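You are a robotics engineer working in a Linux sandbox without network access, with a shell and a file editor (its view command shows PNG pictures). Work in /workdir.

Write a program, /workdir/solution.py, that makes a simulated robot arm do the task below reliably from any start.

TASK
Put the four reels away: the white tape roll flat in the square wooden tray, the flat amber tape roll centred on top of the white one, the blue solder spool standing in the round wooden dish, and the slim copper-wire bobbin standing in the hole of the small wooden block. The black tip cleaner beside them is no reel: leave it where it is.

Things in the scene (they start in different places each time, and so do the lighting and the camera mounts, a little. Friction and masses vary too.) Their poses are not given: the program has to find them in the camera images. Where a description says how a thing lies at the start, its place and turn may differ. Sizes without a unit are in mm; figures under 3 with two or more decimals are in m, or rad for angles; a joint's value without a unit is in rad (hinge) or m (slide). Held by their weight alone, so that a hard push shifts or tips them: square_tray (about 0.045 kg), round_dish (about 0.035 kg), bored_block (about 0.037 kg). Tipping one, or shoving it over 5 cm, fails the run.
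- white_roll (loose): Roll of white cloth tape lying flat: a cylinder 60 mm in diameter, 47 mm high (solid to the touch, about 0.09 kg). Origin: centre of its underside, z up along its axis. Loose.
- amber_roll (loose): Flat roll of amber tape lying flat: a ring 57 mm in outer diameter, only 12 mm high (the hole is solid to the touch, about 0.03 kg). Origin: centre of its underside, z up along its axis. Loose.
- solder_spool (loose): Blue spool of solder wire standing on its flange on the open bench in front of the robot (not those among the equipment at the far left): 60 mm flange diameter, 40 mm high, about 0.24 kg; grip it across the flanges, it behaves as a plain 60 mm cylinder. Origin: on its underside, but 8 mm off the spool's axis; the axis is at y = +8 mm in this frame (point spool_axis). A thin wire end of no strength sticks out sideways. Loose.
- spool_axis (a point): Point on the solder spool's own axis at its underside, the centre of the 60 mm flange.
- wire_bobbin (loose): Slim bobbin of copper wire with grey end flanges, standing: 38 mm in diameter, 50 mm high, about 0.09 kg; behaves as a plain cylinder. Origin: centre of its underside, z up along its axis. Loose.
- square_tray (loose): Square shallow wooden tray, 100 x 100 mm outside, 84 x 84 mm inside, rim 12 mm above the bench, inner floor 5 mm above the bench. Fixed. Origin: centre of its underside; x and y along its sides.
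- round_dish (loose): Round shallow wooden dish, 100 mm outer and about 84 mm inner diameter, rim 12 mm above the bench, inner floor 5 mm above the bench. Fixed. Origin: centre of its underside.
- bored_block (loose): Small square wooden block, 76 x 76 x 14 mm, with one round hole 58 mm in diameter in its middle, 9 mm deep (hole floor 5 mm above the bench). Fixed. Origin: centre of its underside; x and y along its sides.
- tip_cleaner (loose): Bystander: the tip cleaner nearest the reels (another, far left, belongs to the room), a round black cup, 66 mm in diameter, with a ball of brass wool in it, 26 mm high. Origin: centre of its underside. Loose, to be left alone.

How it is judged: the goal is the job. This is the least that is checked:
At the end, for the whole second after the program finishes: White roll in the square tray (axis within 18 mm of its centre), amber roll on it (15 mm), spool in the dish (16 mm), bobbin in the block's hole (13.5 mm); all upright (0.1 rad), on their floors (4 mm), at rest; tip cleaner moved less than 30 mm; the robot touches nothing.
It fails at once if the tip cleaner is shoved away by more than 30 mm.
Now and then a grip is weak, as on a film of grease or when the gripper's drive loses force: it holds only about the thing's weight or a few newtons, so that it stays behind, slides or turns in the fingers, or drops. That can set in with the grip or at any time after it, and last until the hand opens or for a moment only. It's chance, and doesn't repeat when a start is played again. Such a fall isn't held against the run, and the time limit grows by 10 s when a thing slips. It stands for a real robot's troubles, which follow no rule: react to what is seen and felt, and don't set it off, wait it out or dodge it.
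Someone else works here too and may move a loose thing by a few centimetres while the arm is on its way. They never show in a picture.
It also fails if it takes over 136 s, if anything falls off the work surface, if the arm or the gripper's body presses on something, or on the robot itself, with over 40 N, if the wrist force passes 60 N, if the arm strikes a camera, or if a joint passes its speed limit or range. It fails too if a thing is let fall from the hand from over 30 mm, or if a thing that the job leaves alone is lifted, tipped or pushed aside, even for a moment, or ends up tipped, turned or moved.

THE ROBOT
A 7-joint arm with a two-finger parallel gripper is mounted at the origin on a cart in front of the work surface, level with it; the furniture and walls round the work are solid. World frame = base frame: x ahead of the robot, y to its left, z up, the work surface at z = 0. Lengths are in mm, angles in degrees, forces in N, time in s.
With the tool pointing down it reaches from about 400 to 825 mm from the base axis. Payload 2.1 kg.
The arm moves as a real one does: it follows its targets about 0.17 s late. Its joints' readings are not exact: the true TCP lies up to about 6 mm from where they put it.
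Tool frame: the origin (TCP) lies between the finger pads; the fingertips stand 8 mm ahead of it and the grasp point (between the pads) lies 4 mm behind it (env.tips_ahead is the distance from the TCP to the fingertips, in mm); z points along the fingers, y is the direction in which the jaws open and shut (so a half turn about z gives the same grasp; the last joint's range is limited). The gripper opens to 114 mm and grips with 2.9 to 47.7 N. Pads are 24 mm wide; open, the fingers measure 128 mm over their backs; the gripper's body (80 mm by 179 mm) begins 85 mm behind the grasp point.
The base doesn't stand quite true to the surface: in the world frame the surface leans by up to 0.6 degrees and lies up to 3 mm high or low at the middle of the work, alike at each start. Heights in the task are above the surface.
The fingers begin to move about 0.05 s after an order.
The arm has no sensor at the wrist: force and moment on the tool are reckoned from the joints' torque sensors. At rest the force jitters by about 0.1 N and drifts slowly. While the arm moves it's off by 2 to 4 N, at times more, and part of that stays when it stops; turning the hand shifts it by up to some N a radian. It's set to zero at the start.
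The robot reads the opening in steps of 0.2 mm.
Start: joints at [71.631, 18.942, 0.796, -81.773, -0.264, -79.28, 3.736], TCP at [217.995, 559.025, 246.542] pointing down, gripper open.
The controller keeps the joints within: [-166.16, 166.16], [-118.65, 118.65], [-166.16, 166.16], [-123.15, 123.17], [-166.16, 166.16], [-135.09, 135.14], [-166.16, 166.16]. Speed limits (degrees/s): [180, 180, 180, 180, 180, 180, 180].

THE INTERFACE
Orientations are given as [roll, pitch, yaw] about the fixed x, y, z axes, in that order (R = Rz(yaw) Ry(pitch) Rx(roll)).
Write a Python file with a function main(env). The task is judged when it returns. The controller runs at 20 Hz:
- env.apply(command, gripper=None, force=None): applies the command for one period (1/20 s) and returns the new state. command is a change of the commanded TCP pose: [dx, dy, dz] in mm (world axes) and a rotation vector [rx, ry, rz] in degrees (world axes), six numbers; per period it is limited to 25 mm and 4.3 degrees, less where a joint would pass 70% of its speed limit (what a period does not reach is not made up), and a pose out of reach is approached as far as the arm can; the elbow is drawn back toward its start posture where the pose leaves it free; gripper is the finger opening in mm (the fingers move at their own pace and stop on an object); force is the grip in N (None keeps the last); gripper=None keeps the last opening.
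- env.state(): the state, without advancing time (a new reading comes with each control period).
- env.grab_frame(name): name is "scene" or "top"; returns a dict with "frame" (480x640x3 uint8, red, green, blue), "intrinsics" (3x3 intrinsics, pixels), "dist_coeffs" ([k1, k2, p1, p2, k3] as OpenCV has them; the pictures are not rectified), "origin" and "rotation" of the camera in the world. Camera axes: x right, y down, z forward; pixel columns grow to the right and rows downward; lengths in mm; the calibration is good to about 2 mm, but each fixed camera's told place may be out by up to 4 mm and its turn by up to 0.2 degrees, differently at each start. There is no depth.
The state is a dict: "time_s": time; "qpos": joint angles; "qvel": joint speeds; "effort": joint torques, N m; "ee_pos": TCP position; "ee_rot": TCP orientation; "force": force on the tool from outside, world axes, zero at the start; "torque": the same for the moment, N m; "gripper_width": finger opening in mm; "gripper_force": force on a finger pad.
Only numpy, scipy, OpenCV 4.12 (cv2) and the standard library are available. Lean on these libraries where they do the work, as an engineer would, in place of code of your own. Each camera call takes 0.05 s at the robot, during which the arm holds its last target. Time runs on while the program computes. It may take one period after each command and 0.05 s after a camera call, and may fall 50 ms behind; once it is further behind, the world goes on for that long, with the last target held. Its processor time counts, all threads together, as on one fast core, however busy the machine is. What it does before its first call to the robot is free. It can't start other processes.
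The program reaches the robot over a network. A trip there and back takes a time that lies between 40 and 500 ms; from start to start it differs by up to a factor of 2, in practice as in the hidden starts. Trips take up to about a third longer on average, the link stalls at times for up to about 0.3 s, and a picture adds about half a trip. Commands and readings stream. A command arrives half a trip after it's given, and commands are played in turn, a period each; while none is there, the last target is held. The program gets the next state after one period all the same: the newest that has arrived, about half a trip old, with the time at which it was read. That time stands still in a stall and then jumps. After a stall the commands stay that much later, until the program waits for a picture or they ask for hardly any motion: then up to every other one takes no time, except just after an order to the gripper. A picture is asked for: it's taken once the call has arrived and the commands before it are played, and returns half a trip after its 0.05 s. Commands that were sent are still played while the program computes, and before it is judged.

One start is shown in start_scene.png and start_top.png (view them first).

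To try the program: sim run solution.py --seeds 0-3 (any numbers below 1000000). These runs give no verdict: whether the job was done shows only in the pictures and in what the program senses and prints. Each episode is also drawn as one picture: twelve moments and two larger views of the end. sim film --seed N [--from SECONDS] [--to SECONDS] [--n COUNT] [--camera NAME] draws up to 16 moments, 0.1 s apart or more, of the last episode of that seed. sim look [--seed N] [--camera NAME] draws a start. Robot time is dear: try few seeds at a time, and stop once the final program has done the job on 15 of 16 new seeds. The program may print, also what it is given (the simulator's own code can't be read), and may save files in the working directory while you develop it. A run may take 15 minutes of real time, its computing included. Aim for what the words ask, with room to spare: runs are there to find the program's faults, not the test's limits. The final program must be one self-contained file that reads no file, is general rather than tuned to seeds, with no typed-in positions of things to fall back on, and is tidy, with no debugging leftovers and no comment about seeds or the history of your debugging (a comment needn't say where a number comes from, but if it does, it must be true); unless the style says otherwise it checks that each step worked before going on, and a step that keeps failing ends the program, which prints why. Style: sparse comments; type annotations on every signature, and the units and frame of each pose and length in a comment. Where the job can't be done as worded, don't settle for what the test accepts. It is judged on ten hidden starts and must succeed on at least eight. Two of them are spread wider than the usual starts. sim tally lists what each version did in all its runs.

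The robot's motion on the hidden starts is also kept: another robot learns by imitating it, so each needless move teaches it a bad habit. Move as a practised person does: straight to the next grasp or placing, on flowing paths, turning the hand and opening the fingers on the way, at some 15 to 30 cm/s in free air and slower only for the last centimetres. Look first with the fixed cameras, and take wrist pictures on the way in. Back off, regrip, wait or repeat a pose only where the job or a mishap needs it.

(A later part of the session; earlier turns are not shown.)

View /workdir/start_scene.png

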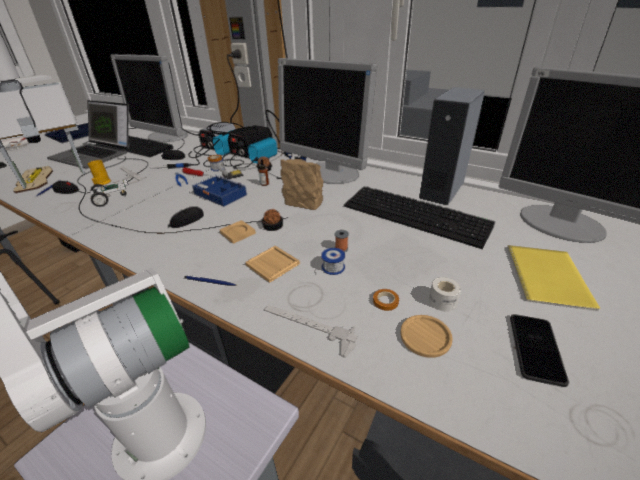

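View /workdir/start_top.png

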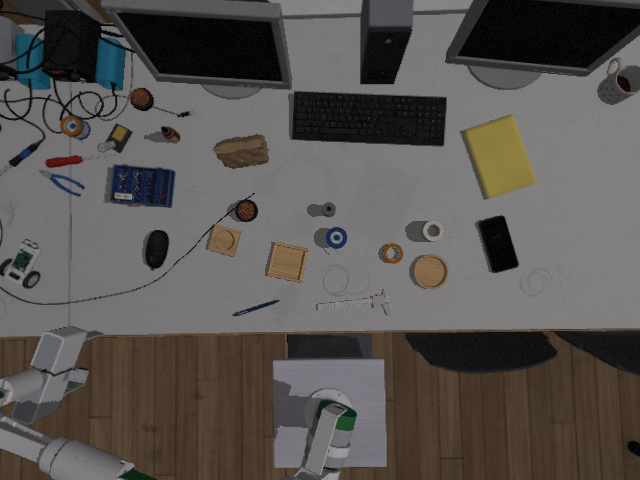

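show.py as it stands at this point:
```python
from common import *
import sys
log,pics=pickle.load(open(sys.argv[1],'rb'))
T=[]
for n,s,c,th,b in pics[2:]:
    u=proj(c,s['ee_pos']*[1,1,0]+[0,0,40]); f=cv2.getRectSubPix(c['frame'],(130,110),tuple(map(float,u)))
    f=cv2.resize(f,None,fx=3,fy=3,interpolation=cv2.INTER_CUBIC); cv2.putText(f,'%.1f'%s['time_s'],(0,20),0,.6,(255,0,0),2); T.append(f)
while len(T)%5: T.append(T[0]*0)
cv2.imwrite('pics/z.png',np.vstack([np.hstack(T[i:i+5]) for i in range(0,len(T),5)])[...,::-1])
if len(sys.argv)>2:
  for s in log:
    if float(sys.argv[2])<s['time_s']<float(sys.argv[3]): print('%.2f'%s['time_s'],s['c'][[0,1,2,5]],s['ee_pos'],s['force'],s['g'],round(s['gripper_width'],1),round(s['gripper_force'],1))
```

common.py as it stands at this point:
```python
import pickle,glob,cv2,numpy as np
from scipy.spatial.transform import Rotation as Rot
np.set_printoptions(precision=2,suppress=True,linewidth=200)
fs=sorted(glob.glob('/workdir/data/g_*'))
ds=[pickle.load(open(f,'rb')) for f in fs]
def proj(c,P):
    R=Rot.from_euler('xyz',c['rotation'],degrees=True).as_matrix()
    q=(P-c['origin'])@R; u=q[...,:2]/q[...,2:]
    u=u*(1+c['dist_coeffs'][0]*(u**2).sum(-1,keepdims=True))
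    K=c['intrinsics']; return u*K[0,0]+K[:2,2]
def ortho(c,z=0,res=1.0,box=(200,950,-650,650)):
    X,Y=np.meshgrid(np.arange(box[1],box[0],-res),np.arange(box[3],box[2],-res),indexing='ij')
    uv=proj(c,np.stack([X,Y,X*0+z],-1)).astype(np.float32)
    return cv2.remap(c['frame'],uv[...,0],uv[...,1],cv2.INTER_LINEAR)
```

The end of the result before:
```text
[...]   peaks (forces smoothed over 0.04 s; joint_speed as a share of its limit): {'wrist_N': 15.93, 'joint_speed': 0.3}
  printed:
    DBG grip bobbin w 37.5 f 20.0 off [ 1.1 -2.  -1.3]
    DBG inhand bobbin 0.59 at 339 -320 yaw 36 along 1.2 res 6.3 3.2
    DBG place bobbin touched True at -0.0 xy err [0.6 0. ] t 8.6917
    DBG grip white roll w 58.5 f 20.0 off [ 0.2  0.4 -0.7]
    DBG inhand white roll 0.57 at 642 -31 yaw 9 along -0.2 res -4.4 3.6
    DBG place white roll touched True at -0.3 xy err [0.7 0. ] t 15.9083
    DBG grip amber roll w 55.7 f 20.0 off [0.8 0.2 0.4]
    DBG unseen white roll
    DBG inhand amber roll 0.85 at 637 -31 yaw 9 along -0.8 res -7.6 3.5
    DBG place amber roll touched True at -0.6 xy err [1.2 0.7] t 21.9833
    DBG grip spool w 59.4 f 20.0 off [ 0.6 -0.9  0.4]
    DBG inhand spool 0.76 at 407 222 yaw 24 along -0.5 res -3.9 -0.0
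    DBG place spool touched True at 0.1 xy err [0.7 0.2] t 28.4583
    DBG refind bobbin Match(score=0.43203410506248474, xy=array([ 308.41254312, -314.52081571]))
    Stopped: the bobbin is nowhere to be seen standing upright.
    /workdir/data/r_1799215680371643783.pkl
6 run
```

```bash
cd /workdir; python3 show.py data/r_1799215624743068876.pkl 19.8 21.8; python3 show.py data/r_1799215626929683954.pkl 10.8 12.0; python3 show.py data/r_1799215637385897656.pkl 5.6 7.0; grep -A45 "^seed 3: " run1.log | grep "scene\|top"
```

View /workdir/pics/z.png

```text
19.81 [0. 0. 0. 0.] [ 524.44 -363.23   33.7 ] [-0.63 -1.06  0.41] None 92.0 0.0
19.86 [0. 0. 0. 0.] [ 524.38 -363.2    30.48] [-1.32 -1.58 -0.51] None 92.0 0.0
19.91 [0. 0. 0. 0.] [ 524.27 -363.09   27.6 ] [-0.38 -0.99 -0.63] None 92.0 0.0
19.96 [0. 0. 0. 0.] [ 524.17 -362.99   25.56] [ 0.07 -0.38 -0.37] None 92.0 0.0
20.01 [0. 0. 0. 0.] [ 524.19 -363.01   24.37] [-0.42 -1.2  -0.59] None 92.0 0.0
20.06 [0. 0. 0. 0.] [ 524.28 -363.07   23.77] [-0.8  -1.27 -0.51] None 92.0 0.0
20.11 [0. 0. 0. 0.] [ 524.35 -363.13   23.47] [-1.15 -1.38 -0.61] 0.0 92.0 0.0
20.16 [0. 0. 0. 0.] [ 524.38 -363.17   23.27] [-1.23 -1.43 -0.43] 0.0 92.0 0.0
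20.21 [0. 0. 0. 0.] [ 524.36 -363.13   23.04] [-1.33 -1.35 -0.5 ] 0.0 92.0 0.0
20.26 [0. 0. 0. 0.] [ 524.34 -363.1    22.84] [-1.16 -1.48 -0.35] 0.0 92.0 0.0
20.31 [0. 0. 0. 0.] [ 524.28 -363.07   22.65] [-1.17 -1.4  -0.33] 0.0 92.0 0.0
20.36 [0. 0. 0. 0.] [ 524.24 -363.02   22.46] [-1.35 -1.55 -0.53] 0.0 91.0 0.0
20.41 [0. 0. 0. 0.] [ 524.19 -363.     22.28] [-1.   -1.59 -0.72] 0.0 86.5 0.0
20.46 [0. 0. 0. 0.] [ 524.15 -362.96   22.12] [-1.   -1.44 -0.37] 0.0 80.6 0.0
20.51 [0. 0. 0. 0.] [ 524.11 -362.93   21.96] [-0.93 -1.58 -0.57] 0.0 74.1 0.0
20.56 [0. 0. 0. 0.] [ 524.06 -362.9    21.79] [-0.83 -1.35 -0.43] 0.0 67.5 0.4
20.61 [0. 0. 0. 0.] [ 524.37 -363.4    21.77] [-0.27 -2.14 -0.38] 0.0 60.8 0.3
20.66 [0. 0. 0. 0.] [ 523.96 -363.08   21.77] [-0.9  -1.74  1.55] 0.0 59.0 20.0
20.71 [0. 0. 0. 0.] [ 523.96 -363.09   21.75] [-0.9  -1.73  1.52] 0.0 59.0 20.0
20.76 [0.   0.   0.18 0.  ] [ 523.96 -363.08   21.76] [-1.11 -1.83  1.16] None 59.0 20.0
20.81 [0.   0.   0.85 0.  ] [ 523.96 -363.09   21.76] [-1.13 -2.05  0.44] None 59.0 20.0
20.86 [0.   0.   2.11 0.  ] [ 523.98 -363.09   21.74] [-1.25 -2.12 -0.01] None 59.2 7.7
20.91 [0.   0.   3.86 0.  ] [ 523.99 -363.09   21.76] [-1.08 -2.18 -0.41] None 59.2 6.8
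20.96 [0.   0.   5.79 0.  ] [ 523.98 -363.08   21.77] [-0.72 -2.34 -0.8 ] None 59.2 6.7
21.01 [-0.02  0.07  7.48  0.  ] [ 524.03 -363.06   21.92] [-0.69 -1.83 -0.75] None 59.2 6.7
21.06 [-0.16  0.51  8.41  0.  ] [ 524.1  -363.01   22.15] [-0.72 -1.08 -1.27] None 59.2 6.7
21.11 [-0.52  1.63  8.24  0.  ] [ 524.19 -362.93   22.58] [-0.58 -0.94 -1.23] None 59.2 6.7
21.16 [-1.11  3.51  7.02  0.  ] [ 524.18 -362.84   23.53] [-0.61 -2.11 -1.6 ] None 59.2 6.7
21.21 [-1.87  5.91  5.23  0.  ] [ 523.53 -362.39   25.2 ] [-0.8  -2.54 -1.04] None 59.2 6.7
21.26 [-2.66  8.41  3.37  0.  ] [ 522.38 -361.64   27.87] [-0.77 -1.38 -2.1 ] None 59.2 6.7
21.31 [-3.34 10.55  1.77  0.  ] [ 521.91 -361.31   32.39] [-0.25 -0.75 -2.82] None 59.0 6.7
21.36 [-3.8  12.    0.69  0.  ] [ 521.97 -361.2    38.75] [-0.62 -1.7  -1.56] None 58.8 6.7
21.41 [-4.02 12.7   0.17  0.  ] [ 522.2  -361.01   46.22] [-0.66 -1.54 -2.48] None 58.1 6.6
21.46 [-4.07 12.87  0.04  0.  ] [ 521.98 -360.63   54.1 ] [-0.71 -2.31 -0.03] None 45.3 0.0
21.51 [0. 0. 0. 0.] [ 520.9  -359.2    61.67] [-0.9  -1.32 -0.63] 92.0 31.8 0.0
21.56 [0. 0. 0. 0.] [ 520.3  -357.2    68.65] [ 0.19 -4.06 -0.1 ] 92.0 18.4 0.0
21.61 [0. 0. 0. 0.] [ 518.74 -349.61   73.33] [-1.34 -4.09  0.21] 92.0 6.9 0.0
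21.66 [0. 0. 0. 0.] [ 516.84 -338.8    76.06] [-0.39 -2.04  0.76] 92.0 2.4 0.0
21.71 [0. 0. 0. 0.] [ 514.18 -327.38   77.85] [-0.84 -2.46 -0.15] 92.0 0.8 0.0
21.76 [0. 0. 0. 0.] [ 510.92 -315.4    79.11] [-0.22 -2.79 -0.64] 92.0 1.4 0.0
10.82 [0. 0. 0. 0.] [ 644.15 -296.52   25.54] [ 2.85 -0.07  2.  ] None 92.0 0.0
10.88 [0. 0. 0. 0.] [ 644.26 -296.56   25.08] [ 2.76 -0.42  1.89] 0.0 92.0 0.0
10.93 [0. 0. 0. 0.] [ 644.31 -296.61   24.85] [ 2.34 -0.59  2.  ] 0.0 92.0 0.0
10.97 [0. 0. 0. 0.] [ 644.36 -296.6    24.65] [ 2.92 -0.28  1.77] 0.0 89.8 0.0
11.03 [0. 0. 0. 0.] [ 644.33 -296.59   24.45] [ 2.78 -0.47  1.76] 0.0 84.7 0.0
11.07 [0. 0. 0. 0.] [ 644.31 -296.55   24.26] [ 3.16 -0.53  1.76] 0.0 78.5 0.0
11.12 [0. 0. 0. 0.] [ 644.27 -296.5    24.08] [ 3.06 -0.61  1.18] 0.0 71.8 0.0
11.18 [0. 0. 0. 0.] [ 644.55 -296.94   24.02] [ 3.87 -1.01  0.81] 0.0 65.3 0.3
11.22 [0. 0. 0. 0.] [ 644.38 -297.04   23.97] [ 3.69 -1.16  1.35] 0.0 59.6 0.2
11.28 [0. 0. 0. 0.] [ 644.32 -296.94   23.96] [ 3.94 -0.78  2.83] 0.0 59.2 20.0
11.32 [0.   0.   0.18 0.  ] [ 644.3  -296.95   23.93] [ 3.71 -0.65  3.45] None 59.2 20.0
11.38 [0.   0.   0.85 0.  ] [ 644.31 -296.94   23.92] [ 3.57 -0.5   3.98] None 59.2 20.0
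11.43 [0.   0.   2.11 0.  ] [ 644.38 -296.89   23.67] [ 3.76 -0.62  2.62] None 59.2 15.2
11.47 [0.   0.   3.86 0.  ] [ 644.33 -296.76   23.28] [ 3.83 -0.99  1.57] None 59.4 12.1
11.53 [0.   0.   5.79 0.  ] [ 644.23 -296.66   23.24] [ 3.77 -1.17  1.1 ] None 59.4 11.8
11.57 [-0.13  0.16  7.38  0.  ] [ 643.47 -295.98   23.49] [ 3.55 -0.52 -1.11] None 59.4 11.7
11.62 [-0.65  0.78  8.09  0.  ] [ 642.67 -295.36   25.  ] [ 3.63 -0.39 -1.39] None 59.4 11.7
11.68 [-1.67  2.03  7.63  0.  ] [ 641.54 -294.81   28.08] [ 3.59 -1.09 -1.91] None 59.4 11.7
11.72 [-3.15  3.81  6.21  0.  ] [ 640.7  -294.48   33.04] [ 1.92 -0.62 -2.34] None 59.2 11.7
11.78 [-4.84  5.86  4.36  0.  ] [ 640.7  -294.45   40.  ] [ 2.1  -1.4  -2.68] None 59.2 11.7
11.82 [-6.42  7.78  2.63  0.  ] [ 640.49 -294.24   47.9 ] [ 2.64 -0.97 -1.52] None 58.3 11.5
11.88 [-7.62  9.24  1.32  0.  ] [ 639.44 -293.54   56.39] [ 3.2  -1.46  0.28] None 44.9 0.0
11.93 [0. 0. 0. 0.] [ 637.95 -292.52   64.14] [ 4.94 -0.87 -0.57] 92.0 31.4 0.0
11.97 [0. 0. 0. 0.] [ 633.39 -287.67   69.46] [ 3.7  -1.27  1.93] 92.0 17.7 0.0
5.63 [0. 0. 0. 0.] [ 485.2  -338.74   24.95] [ 1.21 -1.93 -1.22] None 92.0 0.0
5.68 [0. 0. 0. 0.] [ 485.24 -338.82   23.93] [ 0.95 -1.69 -0.46] None 92.0 0.0
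5.73 [0. 0. 0. 0.] [ 485.29 -338.94   23.03] [ 1.44 -1.65  0.26] 0.0 92.0 0.0
5.78 [0. 0. 0. 0.] [ 485.22 -338.94   22.22] [ 1.73 -1.8  -0.18] 0.0 92.0 0.0
5.83 [0. 0. 0. 0.] [ 485.03 -338.85   21.43] [ 1.77 -1.94 -0.24] 0.0 89.8 0.0
5.88 [0. 0. 0. 0.] [ 484.87 -338.72   20.77] [ 1.24 -1.51 -1.29] 0.0 84.7 0.0
5.93 [0. 0. 0. 0.] [ 484.82 -338.63   20.61] [ 1.16 -1.5  -1.16] 0.0 78.5 0.0
5.98 [0. 0. 0. 0.] [ 484.91 -338.67   20.79] [ 1.1  -1.4  -0.79] 0.0 71.8 0.0
6.03 [0. 0. 0. 0.] [ 485.03 -338.73   21.12] [ 0.81 -0.95 -1.09] 0.0 65.3 0.0
6.08 [0. 0. 0. 0.] [ 484.57 -338.19   21.41] [ 0.87 -0.77 -4.27] 0.0 59.0 20.3
6.13 [0. 0. 0. 0.] [ 484.49 -338.13   21.39] [ 1.17 -0.75 -2.89] 0.0 59.0 20.0
6.18 [0.   0.   0.18 0.  ] [ 484.5  -338.11   21.4 ] [ 1.3  -0.87 -3.42] None 59.0 20.0
6.23 [0.   0.   0.85 0.  ] [ 484.53 -338.09   21.42] [ 1.   -1.05 -3.72] None 59.0 20.0
6.28 [0.   0.   2.11 0.  ] [ 484.62 -338.03   21.48] [ 1.29 -1.12 -4.03] None 59.0 20.0
6.33 [0.   0.   3.86 0.  ] [ 484.8  -338.09   21.84] [ 1.22 -1.01 -4.04] None 59.0 20.0
6.38 [0.   0.   5.79 0.  ] [ 485.04 -338.28   22.52] [ 1.32 -0.69 -4.37] None 59.0 20.0
6.43 [-0.02  0.19  7.45  0.  ] [ 485.38 -338.62   23.83] [ 0.53 -1.52 -4.02] None 59.0 20.0
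6.48 [-0.09  0.91  8.38  0.  ] [ 485.75 -339.01   25.98] [ 0.4  -1.09 -4.46] None 59.0 20.0
6.53 [-0.24  2.36  8.4   0.  ] [ 484.76 -338.49   29.33] [ 0.28 -0.92 -3.68] None 59.0 20.0
6.58 [-0.46  4.44  7.65  0.  ] [ 482.82 -337.1    34.19] [ 0.34 -0.93 -4.92] None 59.0 20.0
6.63 [-0.71  6.82  6.59  0.  ] [ 481.54 -335.92   40.81] [-0.16  0.24 -4.73] None 59.0 20.0
6.68 [-0.94  9.06  5.58  0.  ] [ 482.31 -336.     48.44] [-0.84 -1.82 -4.75] None 59.0 20.0
6.73 [-1.12 10.76  4.82  0.  ] [ 483.67 -336.24   56.46] [ 0.73 -1.85 -4.77] None 59.0 20.0
6.78 [-1.22 11.75  4.34  0.  ] [ 482.75 -333.99   64.73] [-0.97 -3.49 -4.26] None 59.0 20.1
6.83 [-1.26 12.15  3.98  0.  ] [ 483.18 -327.71   72.89] [-1.56 -2.88 -2.5 ] None 58.8 17.8
6.88 [-1.28 12.34  3.53  0.  ] [ 484.82 -320.07   79.5 ] [ 1.75 -2.62 -2.08] None 54.5 0.0
6.92 [-1.3  12.55  2.86  0.  ] [ 484.53 -311.9    84.44] [-0.1  -2.42 -1.92] None 43.2 0.0
6.98 [0. 0. 0. 0.] [ 483.71 -299.35   90.24] [ 1.54 -2.95 -0.72] 92.0 27.5 0.0
    DBG scene spool here 0.94 [-0.3  0.5] best 0.94 [-0.3  0.5]
    DBG scene spool here 0.95 [-0.3 -0.2] best 0.95 [-0.3 -0.2]
    DBG scene dish here 0.61 [2.  1.1] best 0.61 [2.  1.1]
    DBG scene white roll here 0.16 [ 11. -11.] best 0.79 [-13.7  19.3]
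    DBG scene spool here 0.95 [-4.7  1.5] best 0.95 [-4.7  1.5]
    DBG scene bobbin here 0.88 [0.2 0. ] best 0.88 [0.2 0. ]
    DBG scene block here 0.79 [-1.7 -0.7] best 0.79 [-1.7 -0.7]
    DBG scene bobbin here 0.40 [-6.2 -0.2] best 0.41 [-64.  -44.3]
    DBG scene white roll here 0.35 [0.3 0.1] best 0.35 [0.3 0.1]
    DBG scene bobbin here 0.39 [-6.3 -0.3] best 0.42 [-64.6 -44.4]
    DBG scene tray here 0.73 [-0.7 -1.1] best 0.73 [-0.7 -1.1]
    DBG scene white roll here 0.74 [-4.4  2.4] best 0.74 [-4.4  2.4]
    DBG scene bobbin here 0.38 [-6.3 -0.8] best 0.42 [-64.6 -43. ]
    DBG scene amber roll here 0.97 [-0.3  0.6] best 0.97 [-0.3  0.6]
    DBG scene bobbin here 0.40 [-6.5 -0.3] best 0.40 [-6.5 -0.3]
    DBG scene white roll here 0.27 [4.2 5.1] best 0.46 [29.9 43.5]
    DBG top white roll here 0.07 [-11.   -2.6] best 0.44 [-23.6   4.6]
    DBG scene amber roll here 0.89 [-7.6 -1.7] best 0.89 [-7.6 -1.7]
    DBG scene spool here 0.96 [ 0. -0.] best 0.96 [ 0. -0.]
    DBG scene bobbin here 0.39 [-6.3 -0.6] best 0.41 [-64.3 -44.8]
    DBG top bobbin here 0.18 [-7.  -2.2] best 0.31 [-17.9 -14.4]
    Stopped: the bobbin is nowhere to be seen standing upright.
```

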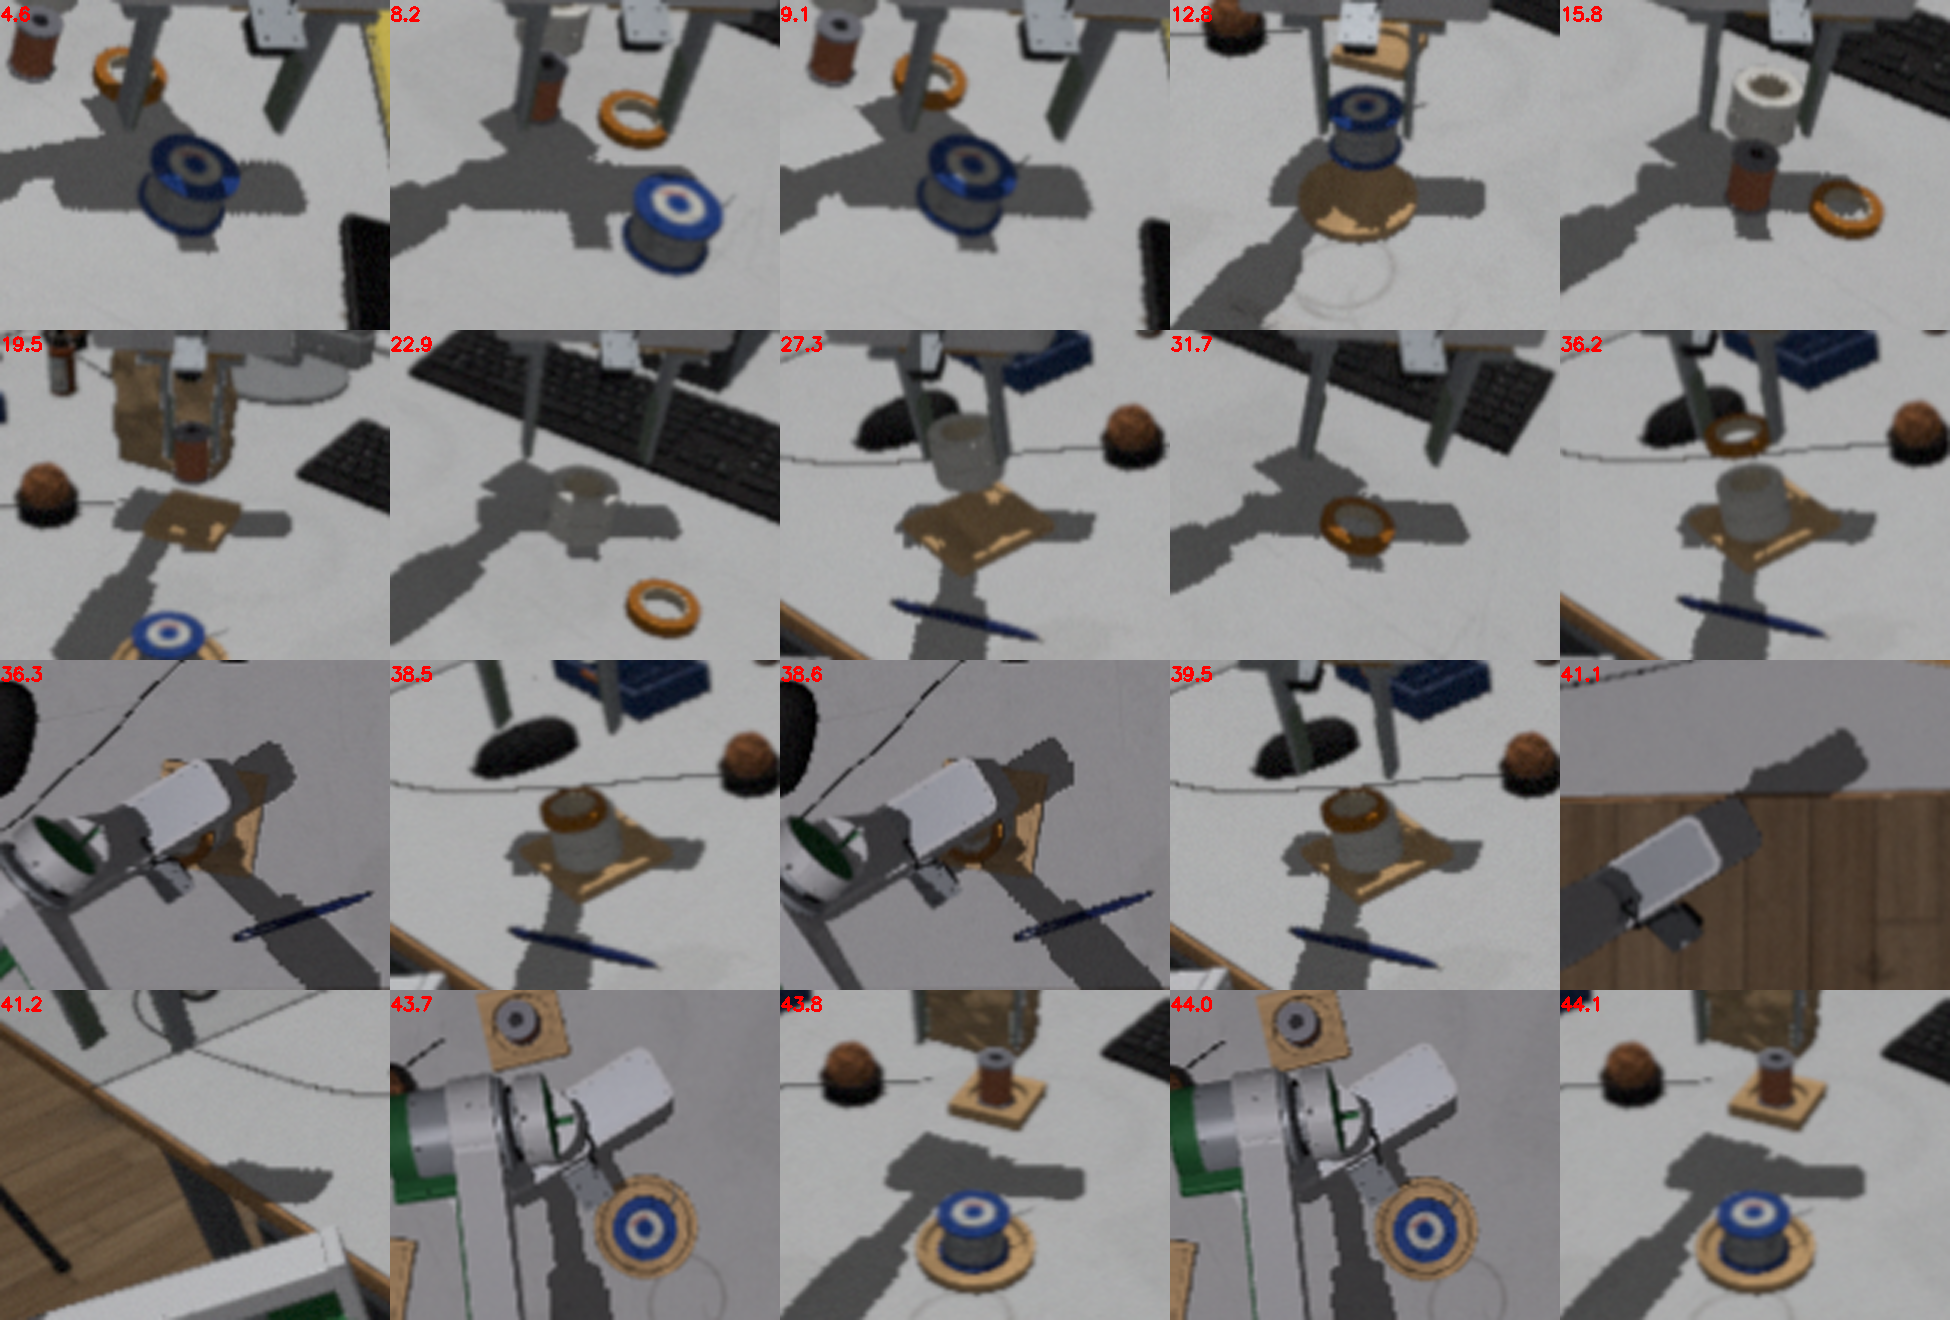

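```bash
cd /workdir; cat > cal.py <<'E'
from common import *
import re,sys
rows=[]
for lg in sys.argv[1:]:
  for blk in re.split(r'^seed \d+: ',open(lg).read(),flags=re.M)[1:]:
    log,pics=pickle.load(open(re.search(r'/workdir/data/\S+',blk).group(),'rb'))
    ih=re.findall(r'inhand (.*?) ([\d.]+) at (\S+) (\S+) yaw (\S+) along (\S+) res (\S+) (\S+)',blk); ts=re.findall(r'DBG place .* t (\S+)',blk)
    for h,t in zip(ih,ts):
        L=[s for s in log if s['time_s']<float(t) and s['g']==0.0][-1]
        rows.append([*L['ee_pos'][:2],L['ee_rot'][2],*map(float,h[2:5]),float(h[6]),float(h[7]),float(h[1])])
R=np.array(rows);R=R[R[:,8]>.55]
def B(x,y): return np.array([[1,0,(x-550)/100,y/100,0,0],[0,1,0,0,(x-550)/100,y/100]])
A=[];b=[]
for x1,y1,a1,x2,y2,a2,ra,rc,_ in R:
    e1=np.array([np.cos(np.radians(a1)),np.sin(np.radians(a1))]);e2=np.array([np.cos(np.radians(a2)),np.sin(np.radians(a2))])
    A+=[e2@B(x2,y2)-e1@B(x1,y1),np.array([-e2[1],e2[0]])@B(x2,y2)];b+=[ra,rc]
A=np.array(A);b=np.array(b);c=np.linalg.solve(A.T@A+np.diag([.1,.1,0,0,0,0]),A.T@b)
print(c, np.sqrt(np.diag(np.linalg.inv(A.T@A)))*np.std(b-A@c));print(np.c_[R,(b-A@c).reshape(-1,2)]);print(b.reshape(-1,2).std(0),(b-A@c).reshape(-1,2).std(0))
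E
python3 cal.py run1.log
```

```text
[-6.45 -0.34 -1.99 -0.89  0.73 -0.79] [1.92 1.21 0.37 0.16 0.39 0.19]
[[ 647.85 -161.03   41.    474.    315.     41.     -1.2     1.5     0.69    2.69   -1.03]
 [ 534.11  151.67   40.92  546.     -6.     41.      1.8     6.6     0.73    0.04    2.7 ]
 [ 519.74 -357.7    26.31  429.    -63.     26.     -1.7    -0.8     0.95    0.37   -1.67]
 [ 459.81 -223.23   26.23  474.    315.     26.     -3.      3.1     0.91    3.4     2.74]
 [ 480.15 -323.97   29.77  450.      8.     30.     -3.7    -1.3     0.91   -0.24   -2.58]
 [ 554.41 -193.15   29.8   642.    125.     30.     -6.1     2.2     0.74   -1.2    -1.93]
 [ 583.62 -263.13   29.8   388.    289.     30.     -7.7    -1.2     0.89   -3.93   -0.81]
 [ 582.05    4.78   55.42  442.   -206.     42.      2.7     5.      0.62    0.03    2.99]
 [ 441.72  -86.93   67.54  411.    257.     68.     -4.9     3.9     0.83   -1.28   -0.37]
 [ 568.53  195.71   64.73  440.   -204.     45.      0.9     5.2     0.83   -2.95    3.15]
 [ 695.91 -112.95   42.61  636.   -282.     31.      4.2     6.4     0.56    2.69    1.34]
 [ 638.66 -289.38   30.08  466.    -82.     30.      0.2     0.1     0.93    0.28   -1.66]
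 [ 439.51 -268.91   30.03  662.    -25.     30.     -6.2     5.5     0.82   -0.32    0.69]
 [ 380.28  396.98   35.19  663.    -24.     35.      2.9     6.6     0.95    1.35    1.18]
 [ 512.05  109.83   64.12  656.   -297.     34.      1.8     3.3     0.8     0.9    -2.31]
 [ 526.39 -360.76   32.33  454.      7.     32.     -2.5    -1.7     0.91    0.9    -3.21]
 [ 577.78  218.07   32.34  655.   -297.     28.      3.4     2.5     0.94   -1.26   -2.71]
 [ 592.56 -153.51   27.76  431.   -196.     28.      3.4    -0.8     0.59    0.6    -2.19]
 [ 543.65   37.14   58.87  339.   -320.     36.      6.3     3.2     0.59    1.4     3.04]
 [ 571.77 -197.14    8.73  642.    -31.      9.     -4.4     3.6     0.57   -1.44    1.78]
 [ 497.86 -145.7     8.7   637.    -31.      9.     -7.6     3.5     0.85   -3.87    1.73]
 [ 425.52  -77.61    8.83  407.    222.     24.     -3.9    -0.      0.76   -0.86    0.59]]
[4.04 2.68] [1.89 2.12]
```

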